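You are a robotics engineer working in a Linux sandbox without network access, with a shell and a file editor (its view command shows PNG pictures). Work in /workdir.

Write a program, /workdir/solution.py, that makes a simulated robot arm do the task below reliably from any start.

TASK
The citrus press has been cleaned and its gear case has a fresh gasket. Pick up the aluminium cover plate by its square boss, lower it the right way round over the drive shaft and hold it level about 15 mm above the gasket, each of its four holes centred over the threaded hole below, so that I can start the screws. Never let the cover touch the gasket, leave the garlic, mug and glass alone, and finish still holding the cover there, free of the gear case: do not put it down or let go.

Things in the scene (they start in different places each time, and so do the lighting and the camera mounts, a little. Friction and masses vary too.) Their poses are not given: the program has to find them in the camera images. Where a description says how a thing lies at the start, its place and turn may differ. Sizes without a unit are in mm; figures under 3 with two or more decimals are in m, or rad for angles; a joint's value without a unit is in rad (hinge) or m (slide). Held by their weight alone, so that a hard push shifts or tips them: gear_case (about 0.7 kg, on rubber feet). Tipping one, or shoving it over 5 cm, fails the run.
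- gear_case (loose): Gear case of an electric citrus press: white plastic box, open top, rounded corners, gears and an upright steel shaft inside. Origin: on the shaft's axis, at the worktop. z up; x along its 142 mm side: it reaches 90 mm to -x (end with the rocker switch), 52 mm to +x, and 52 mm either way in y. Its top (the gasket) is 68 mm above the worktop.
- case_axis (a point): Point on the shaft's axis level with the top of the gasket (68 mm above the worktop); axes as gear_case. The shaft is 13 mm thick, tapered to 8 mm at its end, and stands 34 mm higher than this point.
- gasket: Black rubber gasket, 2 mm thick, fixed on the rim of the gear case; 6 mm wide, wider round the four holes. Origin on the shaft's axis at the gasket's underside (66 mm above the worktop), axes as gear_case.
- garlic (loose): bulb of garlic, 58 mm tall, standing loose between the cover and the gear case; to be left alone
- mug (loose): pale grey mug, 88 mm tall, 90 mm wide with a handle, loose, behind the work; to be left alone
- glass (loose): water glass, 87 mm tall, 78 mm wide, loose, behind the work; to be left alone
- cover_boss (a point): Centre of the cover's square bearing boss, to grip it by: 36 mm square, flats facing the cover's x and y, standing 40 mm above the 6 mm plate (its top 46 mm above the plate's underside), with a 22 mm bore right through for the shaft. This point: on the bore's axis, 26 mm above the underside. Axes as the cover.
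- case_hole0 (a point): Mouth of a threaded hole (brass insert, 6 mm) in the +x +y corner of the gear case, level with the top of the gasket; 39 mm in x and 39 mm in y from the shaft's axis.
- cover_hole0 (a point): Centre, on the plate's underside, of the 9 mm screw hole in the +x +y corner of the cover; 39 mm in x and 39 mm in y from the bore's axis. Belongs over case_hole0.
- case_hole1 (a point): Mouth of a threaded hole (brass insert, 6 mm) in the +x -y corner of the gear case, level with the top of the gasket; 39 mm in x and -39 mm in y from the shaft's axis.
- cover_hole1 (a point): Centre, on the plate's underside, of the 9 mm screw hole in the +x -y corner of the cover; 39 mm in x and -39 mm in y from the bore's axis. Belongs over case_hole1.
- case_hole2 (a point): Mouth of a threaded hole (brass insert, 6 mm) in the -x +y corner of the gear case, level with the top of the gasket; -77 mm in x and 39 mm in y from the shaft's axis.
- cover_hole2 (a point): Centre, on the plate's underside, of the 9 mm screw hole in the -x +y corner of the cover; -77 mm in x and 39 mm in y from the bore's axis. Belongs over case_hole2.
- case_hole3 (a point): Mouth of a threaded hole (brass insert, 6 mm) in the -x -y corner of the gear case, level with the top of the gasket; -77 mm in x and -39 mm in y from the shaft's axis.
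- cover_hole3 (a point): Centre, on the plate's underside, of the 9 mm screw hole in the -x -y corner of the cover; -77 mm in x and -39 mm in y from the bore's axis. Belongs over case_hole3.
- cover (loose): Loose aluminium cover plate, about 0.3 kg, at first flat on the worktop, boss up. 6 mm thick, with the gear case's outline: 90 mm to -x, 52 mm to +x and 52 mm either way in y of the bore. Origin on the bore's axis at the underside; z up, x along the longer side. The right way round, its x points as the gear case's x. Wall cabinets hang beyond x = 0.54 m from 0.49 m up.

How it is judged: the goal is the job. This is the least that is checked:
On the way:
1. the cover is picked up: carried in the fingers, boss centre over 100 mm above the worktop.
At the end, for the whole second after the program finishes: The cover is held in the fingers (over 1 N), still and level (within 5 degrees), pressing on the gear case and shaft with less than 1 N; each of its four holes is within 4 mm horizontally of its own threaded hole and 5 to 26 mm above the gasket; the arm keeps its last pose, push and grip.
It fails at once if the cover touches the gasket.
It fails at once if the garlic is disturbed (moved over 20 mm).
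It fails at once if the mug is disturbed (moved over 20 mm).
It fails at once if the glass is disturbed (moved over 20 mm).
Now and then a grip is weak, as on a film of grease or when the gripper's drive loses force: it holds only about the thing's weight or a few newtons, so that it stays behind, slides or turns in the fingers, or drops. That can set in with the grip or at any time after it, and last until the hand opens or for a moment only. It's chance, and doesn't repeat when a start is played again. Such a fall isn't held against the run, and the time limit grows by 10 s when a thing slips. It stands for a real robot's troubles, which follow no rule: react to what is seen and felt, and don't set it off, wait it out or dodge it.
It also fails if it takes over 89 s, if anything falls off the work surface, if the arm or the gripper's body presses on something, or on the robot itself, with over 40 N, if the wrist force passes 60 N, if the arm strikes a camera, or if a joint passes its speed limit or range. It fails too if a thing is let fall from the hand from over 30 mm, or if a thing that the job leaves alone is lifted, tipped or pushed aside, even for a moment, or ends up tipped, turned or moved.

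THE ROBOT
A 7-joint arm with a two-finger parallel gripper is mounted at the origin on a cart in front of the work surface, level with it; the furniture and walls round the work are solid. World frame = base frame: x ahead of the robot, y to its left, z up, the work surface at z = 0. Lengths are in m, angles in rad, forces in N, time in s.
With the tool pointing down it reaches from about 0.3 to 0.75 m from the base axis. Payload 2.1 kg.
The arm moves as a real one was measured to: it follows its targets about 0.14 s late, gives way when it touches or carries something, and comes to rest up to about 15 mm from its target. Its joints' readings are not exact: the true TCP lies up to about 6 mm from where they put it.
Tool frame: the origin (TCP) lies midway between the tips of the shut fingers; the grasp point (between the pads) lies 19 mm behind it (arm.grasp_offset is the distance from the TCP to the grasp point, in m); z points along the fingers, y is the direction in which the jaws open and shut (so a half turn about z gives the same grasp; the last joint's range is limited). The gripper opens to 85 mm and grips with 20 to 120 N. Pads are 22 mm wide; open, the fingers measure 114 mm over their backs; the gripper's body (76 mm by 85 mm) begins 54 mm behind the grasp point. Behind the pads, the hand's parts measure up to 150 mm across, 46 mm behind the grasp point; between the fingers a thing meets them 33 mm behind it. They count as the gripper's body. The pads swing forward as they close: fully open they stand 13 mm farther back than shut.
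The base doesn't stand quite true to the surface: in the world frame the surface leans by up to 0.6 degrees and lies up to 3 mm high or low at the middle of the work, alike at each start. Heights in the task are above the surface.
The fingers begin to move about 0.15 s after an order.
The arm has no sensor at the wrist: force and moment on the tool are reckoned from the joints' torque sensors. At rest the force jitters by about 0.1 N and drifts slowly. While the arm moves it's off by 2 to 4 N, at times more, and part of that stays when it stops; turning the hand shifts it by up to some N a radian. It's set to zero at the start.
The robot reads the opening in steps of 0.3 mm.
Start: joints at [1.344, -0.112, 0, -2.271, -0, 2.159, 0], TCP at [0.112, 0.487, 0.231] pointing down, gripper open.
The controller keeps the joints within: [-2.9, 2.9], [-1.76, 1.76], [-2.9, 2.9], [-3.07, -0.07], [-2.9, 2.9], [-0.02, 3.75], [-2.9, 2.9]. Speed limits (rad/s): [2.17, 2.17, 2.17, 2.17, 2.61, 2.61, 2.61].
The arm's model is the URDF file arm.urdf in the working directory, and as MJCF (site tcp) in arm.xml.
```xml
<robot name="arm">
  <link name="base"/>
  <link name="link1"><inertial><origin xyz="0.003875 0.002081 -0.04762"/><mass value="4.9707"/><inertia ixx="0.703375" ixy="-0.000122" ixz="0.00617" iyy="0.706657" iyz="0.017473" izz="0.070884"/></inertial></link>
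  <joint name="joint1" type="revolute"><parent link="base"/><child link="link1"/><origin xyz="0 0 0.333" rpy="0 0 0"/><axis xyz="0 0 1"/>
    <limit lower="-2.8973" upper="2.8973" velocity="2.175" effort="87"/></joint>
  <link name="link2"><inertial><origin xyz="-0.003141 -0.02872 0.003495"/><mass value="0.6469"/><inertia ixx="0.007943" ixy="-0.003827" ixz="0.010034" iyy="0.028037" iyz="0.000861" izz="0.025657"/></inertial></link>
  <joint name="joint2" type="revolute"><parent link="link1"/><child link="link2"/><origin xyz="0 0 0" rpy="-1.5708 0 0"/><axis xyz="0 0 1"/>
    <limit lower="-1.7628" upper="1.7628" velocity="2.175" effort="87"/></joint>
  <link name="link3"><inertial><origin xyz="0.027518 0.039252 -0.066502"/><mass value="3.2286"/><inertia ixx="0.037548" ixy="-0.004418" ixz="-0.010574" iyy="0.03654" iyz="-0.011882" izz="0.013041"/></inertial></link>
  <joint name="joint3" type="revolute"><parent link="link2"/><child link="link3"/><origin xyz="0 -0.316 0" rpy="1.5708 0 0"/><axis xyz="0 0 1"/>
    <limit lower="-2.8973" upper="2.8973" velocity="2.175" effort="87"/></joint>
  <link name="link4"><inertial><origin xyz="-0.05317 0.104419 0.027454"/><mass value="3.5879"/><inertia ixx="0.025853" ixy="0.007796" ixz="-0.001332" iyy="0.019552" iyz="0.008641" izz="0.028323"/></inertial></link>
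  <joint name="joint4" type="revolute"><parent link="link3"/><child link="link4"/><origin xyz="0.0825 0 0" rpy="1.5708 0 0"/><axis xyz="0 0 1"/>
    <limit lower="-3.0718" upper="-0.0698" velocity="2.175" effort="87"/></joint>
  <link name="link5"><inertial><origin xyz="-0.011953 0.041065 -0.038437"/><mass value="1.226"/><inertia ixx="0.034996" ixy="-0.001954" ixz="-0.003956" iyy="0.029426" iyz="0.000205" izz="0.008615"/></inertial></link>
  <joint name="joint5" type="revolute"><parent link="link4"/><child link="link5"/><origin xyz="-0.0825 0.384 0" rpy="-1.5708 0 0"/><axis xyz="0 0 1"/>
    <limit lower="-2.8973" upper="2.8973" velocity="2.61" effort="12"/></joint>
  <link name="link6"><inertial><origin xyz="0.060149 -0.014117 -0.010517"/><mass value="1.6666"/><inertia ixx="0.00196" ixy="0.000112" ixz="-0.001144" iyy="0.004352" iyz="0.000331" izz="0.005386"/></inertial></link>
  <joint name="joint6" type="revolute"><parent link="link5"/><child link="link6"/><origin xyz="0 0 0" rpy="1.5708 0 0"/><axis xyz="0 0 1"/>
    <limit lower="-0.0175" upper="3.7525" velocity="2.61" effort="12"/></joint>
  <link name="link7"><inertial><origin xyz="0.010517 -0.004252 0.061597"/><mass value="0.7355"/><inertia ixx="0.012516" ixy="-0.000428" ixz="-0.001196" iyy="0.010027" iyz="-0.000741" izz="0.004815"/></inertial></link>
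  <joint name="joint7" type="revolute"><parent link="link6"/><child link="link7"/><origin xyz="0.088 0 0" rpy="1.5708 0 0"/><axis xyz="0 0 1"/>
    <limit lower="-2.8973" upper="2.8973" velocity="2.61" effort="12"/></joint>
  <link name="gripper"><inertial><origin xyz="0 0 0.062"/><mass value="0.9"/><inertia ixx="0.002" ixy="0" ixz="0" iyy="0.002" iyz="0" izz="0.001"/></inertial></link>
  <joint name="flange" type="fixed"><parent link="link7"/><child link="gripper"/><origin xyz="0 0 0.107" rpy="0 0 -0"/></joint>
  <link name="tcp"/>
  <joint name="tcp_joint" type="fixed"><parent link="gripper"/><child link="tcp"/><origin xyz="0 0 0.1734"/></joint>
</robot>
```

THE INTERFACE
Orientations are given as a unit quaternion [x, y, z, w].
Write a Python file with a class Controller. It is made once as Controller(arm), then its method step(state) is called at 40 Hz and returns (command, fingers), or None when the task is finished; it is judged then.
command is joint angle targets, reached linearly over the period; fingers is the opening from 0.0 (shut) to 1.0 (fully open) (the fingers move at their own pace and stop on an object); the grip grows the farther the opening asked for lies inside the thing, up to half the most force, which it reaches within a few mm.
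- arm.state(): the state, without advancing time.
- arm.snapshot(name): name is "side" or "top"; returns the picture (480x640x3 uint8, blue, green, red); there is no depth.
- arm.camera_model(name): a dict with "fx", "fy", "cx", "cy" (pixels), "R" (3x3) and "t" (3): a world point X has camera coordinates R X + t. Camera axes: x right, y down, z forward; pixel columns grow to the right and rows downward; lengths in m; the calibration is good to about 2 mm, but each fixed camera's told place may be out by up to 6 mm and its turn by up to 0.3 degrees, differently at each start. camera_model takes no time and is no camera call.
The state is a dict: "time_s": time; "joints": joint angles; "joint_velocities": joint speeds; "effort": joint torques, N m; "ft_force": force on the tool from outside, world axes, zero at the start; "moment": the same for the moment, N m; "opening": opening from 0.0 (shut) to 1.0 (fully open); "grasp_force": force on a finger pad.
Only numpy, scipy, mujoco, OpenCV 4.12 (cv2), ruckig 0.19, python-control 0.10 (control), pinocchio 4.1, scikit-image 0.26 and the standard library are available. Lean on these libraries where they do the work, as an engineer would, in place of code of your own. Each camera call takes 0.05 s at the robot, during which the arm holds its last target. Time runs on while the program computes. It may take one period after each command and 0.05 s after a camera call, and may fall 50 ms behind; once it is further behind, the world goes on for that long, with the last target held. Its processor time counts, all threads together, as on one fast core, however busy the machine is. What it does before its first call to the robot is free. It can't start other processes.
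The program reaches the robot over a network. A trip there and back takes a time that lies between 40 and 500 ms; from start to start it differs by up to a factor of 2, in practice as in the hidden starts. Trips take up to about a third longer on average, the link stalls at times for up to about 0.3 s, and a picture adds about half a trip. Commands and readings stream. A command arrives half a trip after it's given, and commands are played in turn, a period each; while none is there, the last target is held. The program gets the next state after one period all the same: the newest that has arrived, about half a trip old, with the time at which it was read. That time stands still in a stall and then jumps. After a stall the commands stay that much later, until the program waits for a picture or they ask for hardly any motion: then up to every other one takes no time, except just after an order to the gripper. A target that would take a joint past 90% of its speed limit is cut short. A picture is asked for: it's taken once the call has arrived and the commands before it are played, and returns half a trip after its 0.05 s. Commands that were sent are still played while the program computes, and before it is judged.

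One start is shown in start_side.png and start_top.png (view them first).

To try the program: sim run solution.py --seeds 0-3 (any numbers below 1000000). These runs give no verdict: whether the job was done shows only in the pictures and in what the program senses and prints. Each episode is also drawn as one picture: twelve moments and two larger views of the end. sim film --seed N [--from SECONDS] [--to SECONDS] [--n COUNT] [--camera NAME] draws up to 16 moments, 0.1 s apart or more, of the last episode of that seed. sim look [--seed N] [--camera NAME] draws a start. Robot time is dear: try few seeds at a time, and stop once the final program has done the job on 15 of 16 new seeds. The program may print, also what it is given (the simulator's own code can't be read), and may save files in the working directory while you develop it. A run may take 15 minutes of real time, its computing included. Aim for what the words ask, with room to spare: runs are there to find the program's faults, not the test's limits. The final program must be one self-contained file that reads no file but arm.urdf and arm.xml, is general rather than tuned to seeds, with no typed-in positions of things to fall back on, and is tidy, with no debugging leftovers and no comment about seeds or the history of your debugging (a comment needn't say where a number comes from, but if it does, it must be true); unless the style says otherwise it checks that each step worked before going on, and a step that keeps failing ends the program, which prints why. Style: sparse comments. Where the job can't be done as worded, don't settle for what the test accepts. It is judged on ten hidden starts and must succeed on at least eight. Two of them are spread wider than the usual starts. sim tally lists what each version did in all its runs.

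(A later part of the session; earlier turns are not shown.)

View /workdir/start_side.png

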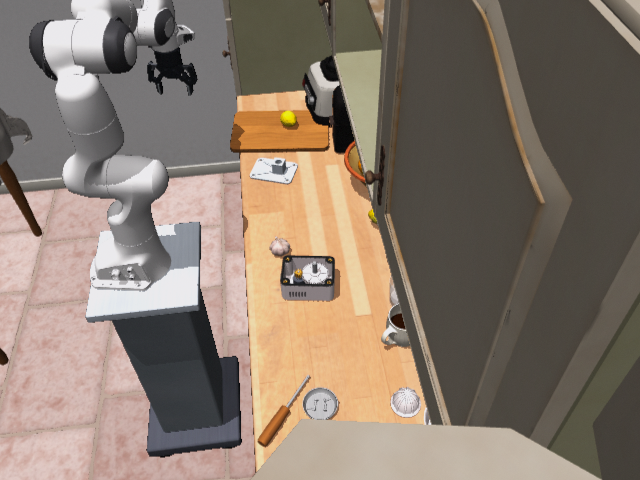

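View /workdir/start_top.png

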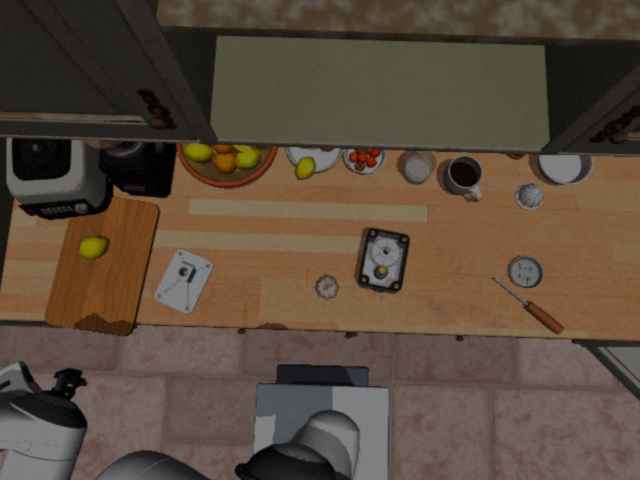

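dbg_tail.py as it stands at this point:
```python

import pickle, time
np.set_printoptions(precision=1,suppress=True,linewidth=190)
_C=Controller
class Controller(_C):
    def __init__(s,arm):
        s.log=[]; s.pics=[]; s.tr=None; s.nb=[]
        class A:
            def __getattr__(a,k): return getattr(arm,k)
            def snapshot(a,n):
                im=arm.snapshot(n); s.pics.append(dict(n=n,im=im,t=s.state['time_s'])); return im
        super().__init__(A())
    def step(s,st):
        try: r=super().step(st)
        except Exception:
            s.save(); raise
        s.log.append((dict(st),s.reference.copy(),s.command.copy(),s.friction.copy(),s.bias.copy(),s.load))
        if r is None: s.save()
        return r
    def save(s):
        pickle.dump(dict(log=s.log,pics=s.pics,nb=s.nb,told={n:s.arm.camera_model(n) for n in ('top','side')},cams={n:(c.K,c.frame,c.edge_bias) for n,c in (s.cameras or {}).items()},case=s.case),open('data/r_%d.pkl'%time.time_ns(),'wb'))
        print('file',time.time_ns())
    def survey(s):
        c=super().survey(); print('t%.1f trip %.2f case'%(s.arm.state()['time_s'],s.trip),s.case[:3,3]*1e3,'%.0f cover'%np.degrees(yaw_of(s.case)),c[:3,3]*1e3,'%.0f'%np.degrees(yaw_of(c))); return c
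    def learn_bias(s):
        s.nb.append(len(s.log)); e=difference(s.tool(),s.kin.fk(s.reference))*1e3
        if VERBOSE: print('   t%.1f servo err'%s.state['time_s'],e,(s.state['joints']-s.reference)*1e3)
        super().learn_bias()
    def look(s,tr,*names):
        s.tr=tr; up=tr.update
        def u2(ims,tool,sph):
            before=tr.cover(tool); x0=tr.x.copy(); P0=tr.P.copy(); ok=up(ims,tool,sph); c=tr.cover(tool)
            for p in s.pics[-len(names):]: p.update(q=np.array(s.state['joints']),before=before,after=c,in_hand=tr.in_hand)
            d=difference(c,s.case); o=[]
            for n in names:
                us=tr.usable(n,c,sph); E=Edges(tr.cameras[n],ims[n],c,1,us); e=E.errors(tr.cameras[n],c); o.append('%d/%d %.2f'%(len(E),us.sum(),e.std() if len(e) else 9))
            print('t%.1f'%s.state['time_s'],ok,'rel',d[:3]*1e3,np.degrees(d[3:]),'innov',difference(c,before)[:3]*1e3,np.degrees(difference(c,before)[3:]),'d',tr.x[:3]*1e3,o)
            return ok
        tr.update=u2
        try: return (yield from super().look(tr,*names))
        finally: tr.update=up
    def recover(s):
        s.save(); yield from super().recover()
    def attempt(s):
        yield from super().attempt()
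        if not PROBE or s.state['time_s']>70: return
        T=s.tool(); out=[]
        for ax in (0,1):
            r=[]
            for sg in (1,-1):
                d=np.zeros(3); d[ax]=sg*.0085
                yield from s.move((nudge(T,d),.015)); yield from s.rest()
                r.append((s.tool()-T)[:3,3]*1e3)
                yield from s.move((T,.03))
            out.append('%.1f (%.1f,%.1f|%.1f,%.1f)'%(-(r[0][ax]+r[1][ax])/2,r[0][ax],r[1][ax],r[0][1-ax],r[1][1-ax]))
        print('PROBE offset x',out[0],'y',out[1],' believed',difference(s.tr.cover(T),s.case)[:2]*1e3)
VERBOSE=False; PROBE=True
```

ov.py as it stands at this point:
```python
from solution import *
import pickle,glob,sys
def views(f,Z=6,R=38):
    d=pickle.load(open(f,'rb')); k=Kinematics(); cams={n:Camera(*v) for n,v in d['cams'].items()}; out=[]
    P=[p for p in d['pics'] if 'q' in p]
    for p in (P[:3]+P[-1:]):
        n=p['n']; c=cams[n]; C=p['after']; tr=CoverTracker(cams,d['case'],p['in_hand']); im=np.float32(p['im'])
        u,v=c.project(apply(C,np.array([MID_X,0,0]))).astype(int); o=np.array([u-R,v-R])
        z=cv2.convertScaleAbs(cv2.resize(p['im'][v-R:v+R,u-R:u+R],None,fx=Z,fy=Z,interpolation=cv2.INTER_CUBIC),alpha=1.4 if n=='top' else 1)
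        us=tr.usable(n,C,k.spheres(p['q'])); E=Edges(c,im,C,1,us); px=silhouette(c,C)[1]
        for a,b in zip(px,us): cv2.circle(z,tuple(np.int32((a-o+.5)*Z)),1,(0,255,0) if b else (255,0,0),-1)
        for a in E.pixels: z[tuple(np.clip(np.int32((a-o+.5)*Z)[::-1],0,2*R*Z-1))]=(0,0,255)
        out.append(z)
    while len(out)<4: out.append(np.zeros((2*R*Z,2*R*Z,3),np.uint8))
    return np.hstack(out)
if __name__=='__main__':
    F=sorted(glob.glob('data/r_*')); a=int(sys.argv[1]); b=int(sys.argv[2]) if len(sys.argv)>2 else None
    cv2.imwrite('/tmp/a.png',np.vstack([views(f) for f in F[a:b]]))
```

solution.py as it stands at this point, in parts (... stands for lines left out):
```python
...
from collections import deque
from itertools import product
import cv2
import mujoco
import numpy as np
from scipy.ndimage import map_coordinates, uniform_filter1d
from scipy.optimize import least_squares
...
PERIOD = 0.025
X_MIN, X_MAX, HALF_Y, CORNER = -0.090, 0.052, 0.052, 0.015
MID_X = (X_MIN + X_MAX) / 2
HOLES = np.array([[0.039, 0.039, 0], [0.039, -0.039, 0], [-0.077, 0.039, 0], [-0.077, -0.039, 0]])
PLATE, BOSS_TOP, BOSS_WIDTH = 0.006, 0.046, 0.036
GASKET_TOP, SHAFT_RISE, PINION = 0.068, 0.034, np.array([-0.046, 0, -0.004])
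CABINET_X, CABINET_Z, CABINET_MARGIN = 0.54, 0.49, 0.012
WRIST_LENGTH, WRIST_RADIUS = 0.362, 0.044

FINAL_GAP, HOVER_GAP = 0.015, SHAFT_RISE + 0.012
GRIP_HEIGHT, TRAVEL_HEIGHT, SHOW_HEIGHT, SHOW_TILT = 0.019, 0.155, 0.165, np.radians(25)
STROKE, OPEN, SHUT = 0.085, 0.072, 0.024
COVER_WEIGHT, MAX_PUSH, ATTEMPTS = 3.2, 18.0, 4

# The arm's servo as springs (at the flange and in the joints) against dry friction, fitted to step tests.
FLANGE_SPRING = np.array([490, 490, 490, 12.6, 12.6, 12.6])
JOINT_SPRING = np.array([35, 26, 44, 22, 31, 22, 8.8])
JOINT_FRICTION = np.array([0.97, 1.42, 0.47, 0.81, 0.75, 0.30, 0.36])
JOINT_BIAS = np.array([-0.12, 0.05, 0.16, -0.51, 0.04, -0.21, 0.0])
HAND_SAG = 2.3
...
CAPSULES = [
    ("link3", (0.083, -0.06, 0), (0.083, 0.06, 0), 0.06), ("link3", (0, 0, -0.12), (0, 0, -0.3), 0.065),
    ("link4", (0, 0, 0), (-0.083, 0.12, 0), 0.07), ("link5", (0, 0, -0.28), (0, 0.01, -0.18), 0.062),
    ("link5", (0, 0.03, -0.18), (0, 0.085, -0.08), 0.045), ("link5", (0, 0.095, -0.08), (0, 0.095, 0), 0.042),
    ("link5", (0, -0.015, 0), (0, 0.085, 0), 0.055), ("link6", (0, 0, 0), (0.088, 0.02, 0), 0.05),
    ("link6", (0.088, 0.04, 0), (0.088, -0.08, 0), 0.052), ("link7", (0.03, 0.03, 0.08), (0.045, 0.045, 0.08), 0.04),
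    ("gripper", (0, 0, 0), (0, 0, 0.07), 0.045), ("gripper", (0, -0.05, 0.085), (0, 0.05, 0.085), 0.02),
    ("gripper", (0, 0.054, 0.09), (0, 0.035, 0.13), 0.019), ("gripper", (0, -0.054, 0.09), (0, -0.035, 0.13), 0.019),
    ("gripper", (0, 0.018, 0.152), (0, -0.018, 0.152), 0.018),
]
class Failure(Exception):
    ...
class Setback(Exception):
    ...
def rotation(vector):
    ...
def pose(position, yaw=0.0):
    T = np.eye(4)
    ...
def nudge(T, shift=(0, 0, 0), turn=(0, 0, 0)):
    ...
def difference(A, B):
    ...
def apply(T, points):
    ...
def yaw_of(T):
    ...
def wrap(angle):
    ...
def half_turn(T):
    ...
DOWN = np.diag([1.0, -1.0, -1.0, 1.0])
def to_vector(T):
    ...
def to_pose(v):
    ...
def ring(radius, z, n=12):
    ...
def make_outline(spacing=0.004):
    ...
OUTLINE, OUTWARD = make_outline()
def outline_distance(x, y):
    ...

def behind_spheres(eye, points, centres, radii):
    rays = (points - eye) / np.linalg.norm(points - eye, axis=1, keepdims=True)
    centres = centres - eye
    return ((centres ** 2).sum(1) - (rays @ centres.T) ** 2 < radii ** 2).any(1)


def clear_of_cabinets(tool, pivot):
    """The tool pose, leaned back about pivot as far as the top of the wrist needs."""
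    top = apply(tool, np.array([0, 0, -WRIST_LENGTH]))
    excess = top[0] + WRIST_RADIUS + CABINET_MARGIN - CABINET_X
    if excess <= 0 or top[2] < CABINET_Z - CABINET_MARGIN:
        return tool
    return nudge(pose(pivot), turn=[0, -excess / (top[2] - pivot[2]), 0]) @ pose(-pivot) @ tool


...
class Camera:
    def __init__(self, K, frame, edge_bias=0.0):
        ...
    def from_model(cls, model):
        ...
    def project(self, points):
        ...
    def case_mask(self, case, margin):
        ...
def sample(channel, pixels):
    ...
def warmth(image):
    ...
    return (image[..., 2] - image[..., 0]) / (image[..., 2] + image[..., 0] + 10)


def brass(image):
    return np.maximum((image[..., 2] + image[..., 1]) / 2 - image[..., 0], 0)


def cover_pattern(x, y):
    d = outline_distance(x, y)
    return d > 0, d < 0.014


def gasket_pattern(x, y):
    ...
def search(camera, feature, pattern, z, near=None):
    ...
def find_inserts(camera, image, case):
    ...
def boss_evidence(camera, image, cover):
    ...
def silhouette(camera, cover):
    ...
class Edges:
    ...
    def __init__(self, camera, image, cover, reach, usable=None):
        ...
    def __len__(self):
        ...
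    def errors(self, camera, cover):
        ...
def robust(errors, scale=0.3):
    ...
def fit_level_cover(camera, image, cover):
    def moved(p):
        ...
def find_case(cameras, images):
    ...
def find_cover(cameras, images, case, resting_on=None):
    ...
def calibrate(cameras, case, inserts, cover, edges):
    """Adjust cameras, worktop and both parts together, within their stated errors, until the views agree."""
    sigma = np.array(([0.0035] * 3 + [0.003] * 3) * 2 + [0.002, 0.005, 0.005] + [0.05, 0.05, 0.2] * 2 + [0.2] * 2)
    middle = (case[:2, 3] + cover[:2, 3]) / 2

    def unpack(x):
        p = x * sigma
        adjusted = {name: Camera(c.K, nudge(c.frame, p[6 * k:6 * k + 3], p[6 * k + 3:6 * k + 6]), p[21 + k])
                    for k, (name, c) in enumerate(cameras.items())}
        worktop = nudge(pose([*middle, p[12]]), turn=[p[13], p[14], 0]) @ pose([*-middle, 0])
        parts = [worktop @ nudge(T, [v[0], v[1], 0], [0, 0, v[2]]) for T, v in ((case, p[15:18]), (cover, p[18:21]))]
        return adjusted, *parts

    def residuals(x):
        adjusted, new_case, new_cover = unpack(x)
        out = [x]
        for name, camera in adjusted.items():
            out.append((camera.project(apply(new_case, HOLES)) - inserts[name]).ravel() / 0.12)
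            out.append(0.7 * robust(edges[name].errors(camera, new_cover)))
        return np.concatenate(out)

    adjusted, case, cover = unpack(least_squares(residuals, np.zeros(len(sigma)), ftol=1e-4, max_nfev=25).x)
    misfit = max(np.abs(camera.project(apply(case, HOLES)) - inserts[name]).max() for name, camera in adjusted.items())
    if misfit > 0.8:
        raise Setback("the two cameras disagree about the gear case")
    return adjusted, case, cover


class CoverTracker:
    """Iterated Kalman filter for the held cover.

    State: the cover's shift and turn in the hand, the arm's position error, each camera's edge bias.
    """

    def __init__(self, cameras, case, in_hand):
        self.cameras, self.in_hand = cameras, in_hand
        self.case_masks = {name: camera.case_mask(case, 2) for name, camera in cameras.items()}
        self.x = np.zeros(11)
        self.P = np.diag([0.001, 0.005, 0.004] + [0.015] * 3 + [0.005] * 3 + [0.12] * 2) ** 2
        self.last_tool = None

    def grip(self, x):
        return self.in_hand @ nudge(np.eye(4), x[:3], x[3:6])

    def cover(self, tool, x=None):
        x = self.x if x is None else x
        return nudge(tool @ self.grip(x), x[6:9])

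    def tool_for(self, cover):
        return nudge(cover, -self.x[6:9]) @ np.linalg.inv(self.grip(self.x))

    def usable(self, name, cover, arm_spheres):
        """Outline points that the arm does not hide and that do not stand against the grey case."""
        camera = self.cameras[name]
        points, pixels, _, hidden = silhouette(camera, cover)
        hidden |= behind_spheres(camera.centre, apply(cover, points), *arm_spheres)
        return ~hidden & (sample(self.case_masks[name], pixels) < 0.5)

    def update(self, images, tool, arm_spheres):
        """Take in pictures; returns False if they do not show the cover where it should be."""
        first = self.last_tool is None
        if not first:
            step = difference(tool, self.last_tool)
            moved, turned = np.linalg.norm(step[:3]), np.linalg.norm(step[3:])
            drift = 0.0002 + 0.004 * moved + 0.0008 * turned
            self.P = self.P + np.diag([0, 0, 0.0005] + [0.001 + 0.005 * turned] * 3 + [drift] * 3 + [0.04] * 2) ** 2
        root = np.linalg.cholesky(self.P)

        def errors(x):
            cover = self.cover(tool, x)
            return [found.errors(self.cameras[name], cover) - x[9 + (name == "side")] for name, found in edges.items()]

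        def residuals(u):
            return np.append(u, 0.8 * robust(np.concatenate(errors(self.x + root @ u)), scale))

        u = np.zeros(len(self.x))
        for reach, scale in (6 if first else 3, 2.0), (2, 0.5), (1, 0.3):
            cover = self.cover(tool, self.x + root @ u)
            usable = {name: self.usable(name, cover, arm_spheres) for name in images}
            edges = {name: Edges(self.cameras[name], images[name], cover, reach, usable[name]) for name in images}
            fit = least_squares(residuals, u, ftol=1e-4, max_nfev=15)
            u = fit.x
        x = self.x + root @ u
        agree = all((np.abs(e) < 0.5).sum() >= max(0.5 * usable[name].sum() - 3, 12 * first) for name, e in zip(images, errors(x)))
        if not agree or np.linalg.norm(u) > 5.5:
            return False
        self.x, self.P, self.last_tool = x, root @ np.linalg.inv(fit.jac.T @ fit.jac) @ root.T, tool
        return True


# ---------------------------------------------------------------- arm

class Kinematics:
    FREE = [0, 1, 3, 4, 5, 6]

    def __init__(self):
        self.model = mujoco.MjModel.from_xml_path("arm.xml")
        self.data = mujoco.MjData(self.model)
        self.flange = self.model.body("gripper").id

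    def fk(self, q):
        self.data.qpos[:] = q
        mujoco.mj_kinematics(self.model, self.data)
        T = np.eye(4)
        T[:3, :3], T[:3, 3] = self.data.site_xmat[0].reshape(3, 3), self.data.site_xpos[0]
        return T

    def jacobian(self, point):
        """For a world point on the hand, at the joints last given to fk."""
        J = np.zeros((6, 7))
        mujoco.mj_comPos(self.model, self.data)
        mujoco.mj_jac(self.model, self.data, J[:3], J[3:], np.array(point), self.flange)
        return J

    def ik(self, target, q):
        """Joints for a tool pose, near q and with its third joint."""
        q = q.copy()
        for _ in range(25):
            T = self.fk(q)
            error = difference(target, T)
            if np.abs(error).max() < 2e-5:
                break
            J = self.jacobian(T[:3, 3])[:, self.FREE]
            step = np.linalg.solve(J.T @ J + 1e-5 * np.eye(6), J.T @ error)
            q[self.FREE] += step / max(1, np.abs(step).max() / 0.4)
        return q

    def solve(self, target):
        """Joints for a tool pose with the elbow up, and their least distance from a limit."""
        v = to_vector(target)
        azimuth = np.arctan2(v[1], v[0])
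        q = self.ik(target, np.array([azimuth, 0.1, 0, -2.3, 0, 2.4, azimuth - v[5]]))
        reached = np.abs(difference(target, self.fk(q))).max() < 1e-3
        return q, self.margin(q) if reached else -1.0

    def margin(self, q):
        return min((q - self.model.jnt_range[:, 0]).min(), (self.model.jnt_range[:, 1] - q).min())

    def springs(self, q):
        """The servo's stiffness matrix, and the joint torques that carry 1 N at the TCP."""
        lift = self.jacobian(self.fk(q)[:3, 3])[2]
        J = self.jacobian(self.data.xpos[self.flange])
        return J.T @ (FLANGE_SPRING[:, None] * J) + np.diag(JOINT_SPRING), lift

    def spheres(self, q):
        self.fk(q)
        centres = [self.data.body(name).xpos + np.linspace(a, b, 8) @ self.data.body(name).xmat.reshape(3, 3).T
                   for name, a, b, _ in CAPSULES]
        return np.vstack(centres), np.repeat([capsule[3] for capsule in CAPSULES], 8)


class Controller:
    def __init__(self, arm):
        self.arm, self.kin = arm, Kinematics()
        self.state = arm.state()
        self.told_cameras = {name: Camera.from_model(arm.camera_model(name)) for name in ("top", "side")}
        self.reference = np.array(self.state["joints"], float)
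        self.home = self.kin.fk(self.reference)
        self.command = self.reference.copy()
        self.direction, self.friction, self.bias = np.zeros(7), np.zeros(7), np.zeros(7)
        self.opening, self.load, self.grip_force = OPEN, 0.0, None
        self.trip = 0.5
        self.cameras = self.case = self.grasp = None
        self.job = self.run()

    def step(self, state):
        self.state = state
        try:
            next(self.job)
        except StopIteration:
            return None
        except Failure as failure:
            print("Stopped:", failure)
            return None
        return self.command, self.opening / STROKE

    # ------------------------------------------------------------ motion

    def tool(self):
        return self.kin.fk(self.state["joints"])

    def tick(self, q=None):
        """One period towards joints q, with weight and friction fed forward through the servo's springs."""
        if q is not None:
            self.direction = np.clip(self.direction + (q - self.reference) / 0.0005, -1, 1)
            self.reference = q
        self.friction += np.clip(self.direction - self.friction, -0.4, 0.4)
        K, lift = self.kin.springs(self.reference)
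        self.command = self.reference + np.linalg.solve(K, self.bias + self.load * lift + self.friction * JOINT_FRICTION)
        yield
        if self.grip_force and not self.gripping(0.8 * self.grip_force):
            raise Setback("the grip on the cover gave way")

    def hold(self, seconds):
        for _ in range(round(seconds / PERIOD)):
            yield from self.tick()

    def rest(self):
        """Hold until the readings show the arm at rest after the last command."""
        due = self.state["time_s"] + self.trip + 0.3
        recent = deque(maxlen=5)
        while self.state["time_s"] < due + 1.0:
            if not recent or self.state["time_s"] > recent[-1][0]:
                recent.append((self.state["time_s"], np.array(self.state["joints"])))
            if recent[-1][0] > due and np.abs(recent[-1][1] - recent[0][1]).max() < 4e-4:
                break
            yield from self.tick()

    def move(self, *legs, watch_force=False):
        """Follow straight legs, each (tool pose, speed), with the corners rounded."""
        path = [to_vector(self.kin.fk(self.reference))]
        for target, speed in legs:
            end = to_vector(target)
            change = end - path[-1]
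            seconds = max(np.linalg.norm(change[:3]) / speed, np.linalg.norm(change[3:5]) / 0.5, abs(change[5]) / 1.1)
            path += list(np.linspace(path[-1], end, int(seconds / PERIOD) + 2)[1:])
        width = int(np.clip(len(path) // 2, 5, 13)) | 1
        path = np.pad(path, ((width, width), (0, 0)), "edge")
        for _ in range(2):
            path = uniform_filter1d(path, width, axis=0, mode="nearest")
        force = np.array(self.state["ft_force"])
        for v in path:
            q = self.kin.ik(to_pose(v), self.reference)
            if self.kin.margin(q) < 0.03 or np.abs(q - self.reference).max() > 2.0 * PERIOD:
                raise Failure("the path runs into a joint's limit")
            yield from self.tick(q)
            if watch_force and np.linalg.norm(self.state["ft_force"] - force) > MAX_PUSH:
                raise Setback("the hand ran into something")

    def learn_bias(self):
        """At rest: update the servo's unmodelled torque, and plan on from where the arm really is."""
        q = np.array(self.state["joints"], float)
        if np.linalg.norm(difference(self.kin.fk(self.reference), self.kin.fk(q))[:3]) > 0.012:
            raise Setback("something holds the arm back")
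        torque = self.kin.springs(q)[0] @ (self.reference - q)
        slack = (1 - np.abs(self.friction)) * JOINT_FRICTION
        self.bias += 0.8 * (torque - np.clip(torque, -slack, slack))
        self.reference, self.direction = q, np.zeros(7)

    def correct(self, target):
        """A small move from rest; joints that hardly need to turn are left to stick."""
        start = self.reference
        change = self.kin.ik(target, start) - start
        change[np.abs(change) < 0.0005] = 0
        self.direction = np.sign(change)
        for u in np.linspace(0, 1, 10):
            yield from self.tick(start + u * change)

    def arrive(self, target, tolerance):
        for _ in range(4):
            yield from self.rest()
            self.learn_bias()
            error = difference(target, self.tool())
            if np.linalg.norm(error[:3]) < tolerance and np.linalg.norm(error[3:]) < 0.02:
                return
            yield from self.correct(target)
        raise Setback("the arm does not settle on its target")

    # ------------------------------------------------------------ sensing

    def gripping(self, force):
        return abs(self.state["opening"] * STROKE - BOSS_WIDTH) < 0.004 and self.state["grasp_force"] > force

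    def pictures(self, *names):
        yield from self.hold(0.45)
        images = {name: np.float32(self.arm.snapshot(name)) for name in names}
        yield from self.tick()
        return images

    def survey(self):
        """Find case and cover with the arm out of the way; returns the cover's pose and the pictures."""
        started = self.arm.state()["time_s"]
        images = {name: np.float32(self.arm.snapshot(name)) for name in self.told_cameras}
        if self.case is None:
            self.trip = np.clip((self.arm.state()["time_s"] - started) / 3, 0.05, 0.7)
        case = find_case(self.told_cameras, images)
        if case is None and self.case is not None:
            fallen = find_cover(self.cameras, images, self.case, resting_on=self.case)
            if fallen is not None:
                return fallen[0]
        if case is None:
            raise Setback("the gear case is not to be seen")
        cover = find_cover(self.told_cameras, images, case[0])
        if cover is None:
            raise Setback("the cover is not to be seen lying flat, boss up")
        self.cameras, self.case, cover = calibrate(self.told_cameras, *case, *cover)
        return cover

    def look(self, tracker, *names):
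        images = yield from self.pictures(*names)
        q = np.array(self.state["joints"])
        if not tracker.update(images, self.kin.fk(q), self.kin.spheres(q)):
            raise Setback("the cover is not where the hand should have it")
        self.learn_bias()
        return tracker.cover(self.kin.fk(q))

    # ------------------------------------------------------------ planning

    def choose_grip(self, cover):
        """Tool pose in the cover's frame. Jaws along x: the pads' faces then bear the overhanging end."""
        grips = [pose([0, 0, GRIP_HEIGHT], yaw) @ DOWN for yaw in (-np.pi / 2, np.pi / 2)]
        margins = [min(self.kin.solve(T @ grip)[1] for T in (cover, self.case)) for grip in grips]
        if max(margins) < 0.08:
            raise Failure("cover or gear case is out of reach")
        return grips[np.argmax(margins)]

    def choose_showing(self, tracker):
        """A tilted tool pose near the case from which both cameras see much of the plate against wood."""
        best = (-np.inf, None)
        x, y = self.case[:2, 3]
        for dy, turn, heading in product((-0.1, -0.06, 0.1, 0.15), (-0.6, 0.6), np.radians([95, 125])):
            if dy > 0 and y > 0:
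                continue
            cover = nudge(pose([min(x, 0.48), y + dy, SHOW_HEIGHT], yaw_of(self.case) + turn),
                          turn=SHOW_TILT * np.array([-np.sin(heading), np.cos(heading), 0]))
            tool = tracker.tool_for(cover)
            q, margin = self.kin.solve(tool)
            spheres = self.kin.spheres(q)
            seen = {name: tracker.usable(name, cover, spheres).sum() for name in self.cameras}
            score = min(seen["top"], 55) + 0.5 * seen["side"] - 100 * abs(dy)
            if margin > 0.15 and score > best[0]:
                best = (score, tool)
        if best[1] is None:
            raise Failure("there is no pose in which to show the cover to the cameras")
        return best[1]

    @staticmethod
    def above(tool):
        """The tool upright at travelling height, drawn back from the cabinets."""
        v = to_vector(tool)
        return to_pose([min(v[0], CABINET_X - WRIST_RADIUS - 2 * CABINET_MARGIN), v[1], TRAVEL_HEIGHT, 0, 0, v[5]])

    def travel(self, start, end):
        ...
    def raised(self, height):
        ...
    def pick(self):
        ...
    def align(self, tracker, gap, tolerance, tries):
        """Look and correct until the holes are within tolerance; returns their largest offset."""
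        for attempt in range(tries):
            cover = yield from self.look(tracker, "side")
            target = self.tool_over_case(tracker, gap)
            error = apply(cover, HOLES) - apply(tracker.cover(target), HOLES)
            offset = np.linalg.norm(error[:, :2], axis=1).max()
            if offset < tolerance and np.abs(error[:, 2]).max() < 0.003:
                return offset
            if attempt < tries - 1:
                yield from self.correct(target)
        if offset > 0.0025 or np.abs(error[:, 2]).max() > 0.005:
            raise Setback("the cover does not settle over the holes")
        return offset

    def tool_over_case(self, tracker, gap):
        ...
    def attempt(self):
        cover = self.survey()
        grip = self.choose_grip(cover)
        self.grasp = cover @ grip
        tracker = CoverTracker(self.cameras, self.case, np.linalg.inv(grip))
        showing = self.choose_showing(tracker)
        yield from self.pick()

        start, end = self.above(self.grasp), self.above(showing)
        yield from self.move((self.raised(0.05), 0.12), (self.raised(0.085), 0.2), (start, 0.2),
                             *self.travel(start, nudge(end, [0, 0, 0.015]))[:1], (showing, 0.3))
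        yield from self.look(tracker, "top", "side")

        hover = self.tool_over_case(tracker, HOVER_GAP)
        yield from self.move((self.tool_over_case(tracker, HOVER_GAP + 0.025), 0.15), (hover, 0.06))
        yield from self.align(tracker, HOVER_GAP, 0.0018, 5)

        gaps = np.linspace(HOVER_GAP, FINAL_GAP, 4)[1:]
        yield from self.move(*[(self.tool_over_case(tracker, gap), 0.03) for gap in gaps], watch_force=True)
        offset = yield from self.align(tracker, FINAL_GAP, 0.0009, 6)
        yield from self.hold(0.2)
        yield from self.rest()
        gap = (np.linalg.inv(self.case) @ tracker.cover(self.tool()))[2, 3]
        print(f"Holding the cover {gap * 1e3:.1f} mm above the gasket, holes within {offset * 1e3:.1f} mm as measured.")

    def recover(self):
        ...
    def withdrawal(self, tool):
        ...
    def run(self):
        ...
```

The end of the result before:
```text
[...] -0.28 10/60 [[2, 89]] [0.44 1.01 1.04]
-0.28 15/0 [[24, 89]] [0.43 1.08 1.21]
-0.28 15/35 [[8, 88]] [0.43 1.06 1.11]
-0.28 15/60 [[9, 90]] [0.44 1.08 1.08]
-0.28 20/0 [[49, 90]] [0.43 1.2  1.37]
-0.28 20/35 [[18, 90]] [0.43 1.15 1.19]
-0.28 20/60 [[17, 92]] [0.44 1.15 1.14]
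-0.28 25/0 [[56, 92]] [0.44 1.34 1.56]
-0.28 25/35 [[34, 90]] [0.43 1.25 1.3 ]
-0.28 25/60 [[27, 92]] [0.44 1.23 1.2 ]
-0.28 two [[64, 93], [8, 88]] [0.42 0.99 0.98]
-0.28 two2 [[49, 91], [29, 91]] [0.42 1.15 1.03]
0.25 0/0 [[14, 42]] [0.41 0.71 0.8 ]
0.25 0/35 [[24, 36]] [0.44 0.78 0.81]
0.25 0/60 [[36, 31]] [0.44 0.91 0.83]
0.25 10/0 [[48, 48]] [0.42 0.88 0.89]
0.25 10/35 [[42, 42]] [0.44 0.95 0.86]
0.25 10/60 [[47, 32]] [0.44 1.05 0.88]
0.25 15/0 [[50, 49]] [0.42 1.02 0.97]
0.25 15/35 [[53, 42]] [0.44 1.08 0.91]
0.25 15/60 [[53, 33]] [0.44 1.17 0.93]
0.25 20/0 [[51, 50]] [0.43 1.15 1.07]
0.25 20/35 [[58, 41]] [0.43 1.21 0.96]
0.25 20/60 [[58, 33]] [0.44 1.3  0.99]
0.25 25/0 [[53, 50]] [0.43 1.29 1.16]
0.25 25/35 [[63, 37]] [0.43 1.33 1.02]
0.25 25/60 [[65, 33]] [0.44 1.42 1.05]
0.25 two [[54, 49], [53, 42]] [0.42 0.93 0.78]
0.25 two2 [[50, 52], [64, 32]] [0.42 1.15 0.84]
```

```bash
cd /workdir; python - <<'E'
s=open('solution.py').read()
def rep(a,b):
    global s
    assert s.count(a)==1,a
    s=s.replace(a,b)
a=s.index("class CoverTracker"); b=s.index("# ---------------------------------------------------------------- arm")
s=s[:a]+'''class CoverTracker:
    """Iterated Kalman filter for the held cover's pose in the cameras' frame.

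    State: the cover's shift and turn in the hand (6), the joints' offsets (7),
    the base's shift and turn about the case (6), and each camera's edge bias (2).
    """

    def __init__(self, kin, cameras, wood, case, in_hand):
        self.kin, self.cameras, self.wood, self.case, self.in_hand = kin, cameras, wood, case, in_hand
        self.x = np.zeros(21)
        self.P = np.diag([0.0006, 0.005, 0.004, 0.012, 0.006, 0.006] + [0.004] * 7 + [0.004] * 6 + [0.1] * 2) ** 2
        self.last_joints = None

    def cover(self, q, x=None):
        x = self.x if x is None else x
        T = self.kin.fk(q + x[6:13]) @ self.in_hand @ nudge(np.eye(4), x[:3], x[3:6])
        return nudge(T, x[13:16] + (rotation(x[16:19]) - np.eye(3)) @ (T[:3, 3] - self.case[:3, 3]), x[16:19])

    def tool_for(self, cover):
        """The tool pose, by the joints' readings, that puts the cover there."""
        tool = cover @ np.linalg.inv(self.in_hand)
        for _ in range(2):
            q, _ = self.kin.solve(tool)
            tool = cover @ np.linalg.inv(self.cover(q)) @ self.kin.fk(q)
        return tool

    def usable(self, name, cover, arm_spheres):
        """Outline points that stand against plain wood and that the arm does not hide."""
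        camera = self.cameras[name]
        points, pixels, _, hidden = silhouette(camera, cover)
        hidden |= behind_spheres(camera.centre, apply(cover, points), *arm_spheres)
        return ~hidden & (sample(self.wood[name], pixels) > 0.5)

    def update(self, images, q):
        """Take in pictures; returns False if they do not show the cover where it should be."""
        first = self.last_joints is None
        if not first:
            drift = 0.0001 + 0.0005 * np.linalg.norm(q - self.last_joints)
            self.P += np.diag([0, 0, 0.0003] + [drift * 2] * 3 + [0] * 7 + [drift] * 3 + [0] * 3 + [0.04] * 2) ** 2
        root, spheres = np.linalg.cholesky(self.P), self.kin.spheres(q)

        def errors(x):
            cover = self.cover(q, x)
            return [found.errors(self.cameras[name], cover) - x[19 + (name == "side")] for name, found in edges.items()]

        def residuals(u):
            # Neighbouring edge points err alike, so a picture counts as a limited number of them.
            return np.concatenate([u] + [robust(e, scale) * np.sqrt(20 / (25 + len(e))) for e in errors(self.x + root @ u)])

        u = np.zeros(len(self.x))
        for reach, scale in (6 if first else 3, 1.0), (2, 0.4), (1, 0.3):
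            cover = self.cover(q, self.x + root @ u)
            usable = {name: self.usable(name, cover, spheres) for name in images}
            edges = {name: Edges(self.cameras[name], images[name], cover, reach, usable[name]) for name in images}
            fit = least_squares(residuals, u, ftol=1e-3, max_nfev=12)
            u = fit.x
        x = self.x + root @ u
        needed = [max(0.5 * usable[name].sum() - 3, 10 * first) for name in images]
        if np.linalg.norm(u) > 5.5 or any((np.abs(e) < 0.5).sum() < n for e, n in zip(errors(x), needed)):
            return False
        self.x, self.P, self.last_joints = x, root @ np.linalg.inv(fit.jac.T @ fit.jac) @ root.T, q
        return True


'''+s[b:]
rep('''def cover_pattern(''','''def plain_wood(camera, image, case):
    """1 where a picture of the scene without the arm shows wood of an even colour."""
    colour = cv2.GaussianBlur(image[..., 2] - image[..., 0], (3, 3), 0.7)
    disc = cv2.getStructuringElement(cv2.MORPH_ELLIPSE, (3, 3))
    even = cv2.erode(colour, disc) > 0.75 * cv2.dilate(colour, disc)
    return cv2.erode(np.float32(even & (warmth(image) > 0.1)), disc) * (1 - camera.case_mask(case, 2))


def cover_pattern(''')
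rep("self.cameras = self.case = self.grasp = None","self.cameras = self.wood = self.case = self.grasp = None")
rep('''*case, *cover)
        return cover''','''*case, *cover)
        self.wood = {name: plain_wood(camera, images[name], self.case) for name, camera in self.cameras.items()}
        return cover''')
rep("returns the cover's pose and the pictures.","returns the cover's pose.")
rep("tracker.update(images, self.kin.fk(q), self.kin.spheres(q))","tracker.update(images, q)")
rep("tracker.cover(self.kin.fk(q))","tracker.cover(q)")
rep("tracker.cover(self.tool()))","tracker.cover(self.state[\"joints\"]))")
rep("apply(tracker.cover(target), HOLES)","apply(tracker.cover(self.kin.ik(target, self.reference)), HOLES)")
rep("CoverTracker(self.cameras, self.case,","CoverTracker(self.kin, self.cameras, self.wood, self.case,")
a=s.index("    def choose_showing"); b=s.index("    @staticmethod\n    def above")
s=s[:a]+'''    def choose_showing(self, tracker, tilts, turns):
        """A tool pose near the case, tilted little, in which both cameras see much of the plate against wood."""
        best = (-np.inf, None)
        x, y = self.case[:2, 3]
        for dy, tilt, turn in product((0.12, 0.16) if y < 0 else (-0.06, -0.1), tilts, turns):
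            cover = nudge(pose([min(x, 0.47), y + dy, SHOW_HEIGHT], yaw_of(self.case) + turn), turn=tilt * SHOW_AXIS)
            tool = cover @ np.linalg.inv(tracker.in_hand)
            q, margin = self.kin.solve(tool)
            spheres = self.kin.spheres(q)
            seen = {name: tracker.usable(name, cover, spheres).sum() for name in self.cameras}
            score = min(seen["top"], 40) + 0.4 * seen["side"] - 60 * abs(dy) - 80 * tilt
            if margin > 0.15 and score > best[0]:
                best = (score, tool)
        if best[1] is None:
            raise Failure("there is no pose in which to show the cover to the cameras")
        return best[1]

'''+s[b:]
rep("SHOW_HEIGHT, SHOW_TILT = 0.019, 0.155, 0.165, np.radians(25)","SHOW_HEIGHT = 0.019, 0.155, 0.165\nSHOW_AXIS = np.array([-0.985, -0.17, 0])  # leans the wrist away from the side camera and the cabinets")
rep("        showing = self.choose_showing(tracker)\n","""        showings = [self.choose_showing(tracker, [0.55], [-0.5, 0, 0.5]),
                    self.choose_showing(tracker, [0.15, 0.25, 0.35], [-0.3, 0, 0.3])]
""")
rep('''        start, end = self.above(self.grasp), self.above(showing)
        yield from self.move((self.raised(0.05), 0.12), (self.raised(0.085), 0.2), (start, 0.2),
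                             *self.travel(start, nudge(end, [0, 0, 0.015]))[:1], (showing, 0.3))
        yield from self.look(tracker, "top", "side")
''','''        start = self.above(self.grasp)
        yield from self.move((self.raised(0.05), 0.12), (self.raised(0.085), 0.2), (start, 0.2),
                             *self.travel(start, showings[0]))
        yield from self.look(tracker, "top", "side")
        yield from self.move((showings[1], 0.15))
        yield from self.look(tracker, "top", "side")
''')
open('solution.py','w').write(s)

s=open('dbg_tail.py').read()
rep("def u2(ims,tool,sph):\n            before=tr.cover(tool); x0=tr.x.copy(); P0=tr.P.copy(); ok=up(ims,tool,sph); c=tr.cover(tool)","def u2(ims,q):\n            sph=s.kin.spheres(q); before=tr.cover(q); ok=up(ims,q); c=tr.cover(q)")
rep("T=s.tool(); out=[]","T=s.tool(); out=[]; qT=np.array(s.state['joints']); tru=[]")
rep("            out.append('%.1f (","            tru.append(-(r[0][ax]+r[1][ax])/2)\n            out.append('%.1f (")
rep("s.tr.cover(T),s.case)[:2]*1e3)","s.tr.cover(qT),s.case)[:2]*1e3,'joints',s.tr.x[6:13]*1e3); s.truth=(qT,tru)")
rep("case=s.case)","case=s.case,truth=getattr(s,'truth',None))")
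open('dbg_tail.py','w').write(s)
s=open('ov.py').read()
rep("P[:3]+P[-1:]","P[:5]+P[-1:]"); rep("len(out)<4","len(out)<6"); rep("Z=6","Z=4")
rep("tr=CoverTracker(cams,d['case'],p['in_hand'])","tr=CoverTracker(k,cams,wood,d['case'],p['in_hand'])")
rep("    P=[p","    wood={p['n']:plain_wood(cams[p['n']],np.float32(p['im']),d['case']) for p in d['pics'][:2]}\n    P=[p")
open('ov.py','w').write(s)
E
cat > replay.py <<'E'
from solution import *
import pickle,glob,sys,time
np.set_printoptions(precision=1,suppress=True,linewidth=190)
def replay(f,v=True):
    d=pickle.load(open(f,'rb')); k=Kinematics(); told={n:Camera.from_model(m) for n,m in d['told'].items()}
    pics=d['pics']; i0=max(i for i,p in enumerate(pics) if 'q' not in p and p['n']=='top' and i+2<len(pics) and 'q' in pics[i+2])
    ims={p['n']:np.float32(p['im']) for p in pics[i0:i0+2]}
    ca=find_case(told,ims); cams,case,cover=calibrate(told,*ca,*find_cover(told,ims,ca[0]))
    wood={n:plain_wood(cams[n],ims[n],case) for n in cams}; P=[p for p in pics[i0+2:] if 'q' in p]
    tr=CoverTracker(k,cams,wood,case,P[0]['in_hand']); G=[]
    for p in P:
        if G and np.all(G[-1][0]==p['q']) and p['n'] not in G[-1][1]: G[-1][1][p['n']]=np.float32(p['im'])
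        else: G.append((p['q'],{p['n']:np.float32(p['im'])}))
    for q,I in G:
        b=tr.cover(q); t=time.process_time(); ok=tr.update(I,q); t=time.process_time()-t; c=tr.cover(q)
        if v: print('  ',ok,'innov',difference(c,b)[:3]*1e3,'rel',difference(c,case)[:3]*1e3,np.degrees(difference(c,case)[3:]),'d',tr.x[:3]*1e3,[int(tr.usable(n,c,k.spheres(q)).sum()) for n in I],'%.2f'%t)
    if d.get('truth'):
        q,tru=d['truth']; e=np.array(tru)-difference(tr.cover(q),case)[:2]*1e3; print(f[-12:-4],case[:2,3]*1e3,'ERR',e,'joints',tr.x[6:13]*1e3,'d',tr.x[:3]*1e3); return e
if __name__=='__main__':
    F=sorted(glob.glob('data/r_*'))[int(sys.argv[1]):]
    E=[e for e in (replay(f,len(sys.argv)<3) for f in F) if e is not None]
    if E: print(np.mean(E,0).tolist(),np.sqrt(np.mean(np.square(E),0)).tolist())
E
python replay.py -4
```

```text
   True innov [-3.9  0.2 -3.4] rel [ -3.2 -59.8  93.6] [-25.3   6.   34. ] d [-0.   1.4 -1. ] [63, 14] 0.05
   True innov [-0.4 -0.6 -0.8] rel [ 0.7 -0.6 45.6] [0.1 0.4 0. ] d [ 0.   0.5 -0.2] [21] 0.03
   True innov [-0.1  0.   0. ] rel [ 0.8  0.3 15.6] [-0.2  0.5 -0.1] d [ 0.   0.5 -0.2] [2] 0.03
   True innov [ 0. -0. -0.] rel [ 0.3  0.2 14.9] [-0.2  0.5  0. ] d [ 0.   0.5 -0.2] [2] 0.04
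   True innov [-4.   1.7 -0.8] rel [-24.9 -58.5  96. ] [-25.6   5.9  33.8] d [-0.   1.4  0.3] [59, 43] 0.05
   True innov [-2.5 -0.9 -1.4] rel [-1.5 -2.2 45.4] [ 0.  -2.7 -0. ] d [-0.1 -2.2  0.5] [16] 0.03
   True innov [-0. -0. -0.] rel [-1.3 -0.9 46. ] [ 0.  -2.8 -0.2] d [-0.1 -2.2  0.5] [16] 0.03
   True innov [ 0.1 -0.6 -0.2] rel [-1.1 -0.3 14.3] [-0.1  0.   0. ] d [-0.  -2.5  1.3] [14] 0.03
   True innov [ 0.3  1.6 -0.5] rel [-18.7 151.3  97.6] [-25.1   5.7  34.2] d [ 0.   0.4 -0.1] [56, 91] 0.05
   True innov [-0.5 -0.3 -0.4] rel [-0.5 -0.9 45.7] [-0.  -2.1  0.1] d [ 0.  -0.5 -0. ] [20] 0.03
   True innov [0. 0. 0.] rel [-0.6  1.4 15.3] [-0.1  0.1 -0.3] d [ 0.  -0.5 -0.1] [8] 0.03
   True innov [-0.  0.  0.] rel [ 0.1  1.2 14.9] [-0.1  0.3  0.1] d [ 0.  -0.5 -0.1] [7] 0.04
   True innov [-0. -0. -0.] rel [ 0.6 -0.3 15.2] [-0.1  0.1 -0.1] d [ 0.  -0.5 -0.1] [7] 0.04
   True innov [-4.6 -1.7  1.1] rel [ -5.1 -62.2  98. ] [-25.5   5.6  34.2] d [-0.1 -1.2  0.2] [62, 17] 0.08
   True innov [-1.4 -0.8 -1.1] rel [-1.  -1.1 45.2] [-0.3 -0.3 -0.4] d [-0.  -3.6  0.9] [24] 0.05
   True innov [-0.2 -0.1  0.1] rel [-0.7 -0.2 46.2] [-0.4 -0.3 -0.1] d [-0.1 -3.8  0.9] [26] 0.05
   True innov [ 0.   0.  -0.1] rel [ 0.7  1.  16.1] [-0.2 -0.5 -0.1] d [-0.1 -3.8  0.8] [9] 0.05
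   True innov [ 0.1  0.  -0.1] rel [ 0.4  0.7 15.7] [-0.2 -0.4 -0.1] d [-0.1 -3.8  0.6] [9] 0.05
```

```bash
cd /workdir; python - <<'E'
s=open('solution.py').read()
def rep(a,b):
    global s
    assert s.count(a)==1,a
    s=s.replace(a,b)
rep("""        for dy, tilt, turn in product((0.12, 0.16) if y < 0 else (-0.06, -0.1), tilts, turns):
            cover = nudge(pose([min(x, 0.47), y + dy, SHOW_HEIGHT], yaw_of(self.case) + turn), turn=tilt * SHOW_AXIS)
""","""        places = [(0.12, 0.0), (0.16, 0.0)] if y < 0 else [(-0.06, 0.0), (-0.07, 0.04)]
        for (dy, dz), tilt, turn in product(places, tilts, turns):
            position = [min(x, 0.47), y + dy, SHOW_HEIGHT + dz]
            cover = nudge(pose(position, yaw_of(self.case) + turn), turn=tilt * SHOW_AXIS)
""")
rep("- 60 * abs(dy) - 80 * tilt\n            if margin > 0.15 and","- 60 * abs(dy) - 100 * dz - 80 * tilt\n            if margin > 0.15 and cabinet_clearance(*spheres) > 0.005 and")
rep("def clear_of_cabinets","""def cabinet_clearance(centres, radii):
    gaps = np.maximum([CABINET_X, CABINET_Z] - centres[:, [0, 2]], 0)
    return (np.linalg.norm(gaps, axis=1) - radii).min()


def clear_of_cabinets""")
open('solution.py','w').write(s)
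E
cat > mock.py <<'E'
from solution import *
import pickle,glob,sys,io,contextlib
np.set_printoptions(precision=2,suppress=True,linewidth=190)
d=pickle.load(open(sorted(glob.glob('data/p_*'))[2],'rb'))
class Arm:
    def state(s): return dict(d['state'])
    def camera_model(s,n): return d[n+'_m']
class M(Controller):
    def survey(s):
        s.cameras=s.told_cameras; s.case=s.C; s.wood={n:1-c.case_mask(s.case,2) for n,c in s.cameras.items()}; return s.V
    def look(s,tr,*n):
        yield from s.hold(.5); s.learn_bias(); s.looks+=1; s.ih=tr.in_hand
        if s.looks==s.fail: raise Setback('test')
        q=s.state['joints']
        if len(n)==2: s.vis.append([int(tr.usable(m,tr.cover(q),s.kin.spheres(q)).sum()) for m in n])
        return tr.cover(q)
rng=np.random.default_rng(int(sys.argv[1])); k=Kinematics()
for i in range(int(sys.argv[2])):
    sg=rng.choice([-1,1]); c=M(Arm()); c.looks=0; c.fail=rng.choice([0,0,1,4]); c.vis=[]; c.ih=None
    c.C=pose([rng.uniform(.37,.55),sg*rng.uniform(.12,.39),.068],rng.uniform(-.9,.9)); c.V=pose([rng.uniform(.37,.55),-sg*rng.uniform(.12,.39),0],rng.uniform(-3.14,3.14) if i%2 else rng.uniform(-1.5,1.5))
    st=dict(d['state']); Q=[];CM=[];H=[]; o=io.StringIO()
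    with contextlib.redirect_stdout(o):
      while True:
        r=c.step(st)
        if r is None: break
        st=dict(st,time_s=st['time_s']+.025,joints=c.reference.copy(),opening=max(r[1],.035/.085),grasp_force=60.*(r[1]<.4)); Q.append(c.reference.copy()); CM.append(r[0]); H.append(r[1]<.4)
    Q=np.array(Q); cab=9; cab2=9; low=9; shaft=9
    for q,h in zip(Q[::3],H[::3]):
        S,r=k.spheres(q); m=np.ones(len(r),bool); m[64:72]=False; cab=min(cab,cabinet_clearance(S[m],r[m])); T=k.fk(q); cab2=min(cab2,cabinet_clearance(apply(T,ring(.044,-.362)),0))
        if h and c.ih is not None:
            R=np.linalg.inv(c.C)@T@c.ih; P=apply(R,OUTLINE); ins=outline_distance(P[:,0],P[:,1])<.005
            if ins.any(): low=min(low,P[ins,2].min())
            t=apply(np.linalg.inv(R),np.array([0,0,.034]))
            if outline_distance(t[0],t[1])<.01 and np.hypot(*t[:2])>.003: shaft=min(shaft,-t[2])
    v=np.abs(np.diff(CM,axis=0)).max()/.025; out=o.getvalue()
    print(c.C[:2,3],'%4.0f'%np.degrees(yaw_of(c.C)),c.V[:2,3],'%4.0f'%np.degrees(yaw_of(c.V)),'f%d t%.0f marg %.2f v %.2f cab %.0f %.0f low %.0f shaft %.0f'%(c.fail,st['time_s'],min(map(k.margin,Q)) if len(Q) else 0,v,cab*1e3,cab2*1e3,low*1e3,shaft*1e3),c.vis[:2],'' if 'Holding' in out else out.strip().split('\n')[-1])
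E
python mock.py 0 40
```

```text
[0.42 0.13]  -50 [ 0.52 -0.37]   18 f1 t44 marg 0.33 v 1.82 cab 24 3 low 15 shaft 34 [[66, 68], [34, 59]] 
[0.47 0.37]   33 [ 0.37 -0.35] -168 f1 t51 marg 0.41 v 0.95 cab 26 28 low 15 shaft 34 [[54, 93], [43, 79]] 
[0.4  0.35]    4 [ 0.42 -0.23]  -81 f1 t43 marg 0.41 v 1.03 cab 73 73 low 15 shaft 34 [[53, 93], [40, 77]] 
[ 0.49 -0.29]   12 [0.44 0.39]  173 f0 t19 marg 0.51 v 1.66 cab 16 13 low 15 shaft 32 [[59, 93], [51, 91]] 
[ 0.49 -0.31]  -11 [0.39 0.31]    4 f1 t43 marg 0.52 v 0.94 cab 16 13 low 15 shaft 32 [[61, 94], [49, 91]] 
Traceback (most recent call last):
  File "/workdir/mock.py", line 35, in <module>
    v=np.abs(np.diff(CM,axis=0)).max()/.025; out=o.getvalue()
      ~~~~~~~~~~~~~~~~~~~~~~~~~~~~~~^^
ValueError: zero-size array to reduction operation maximum which has no identity
```

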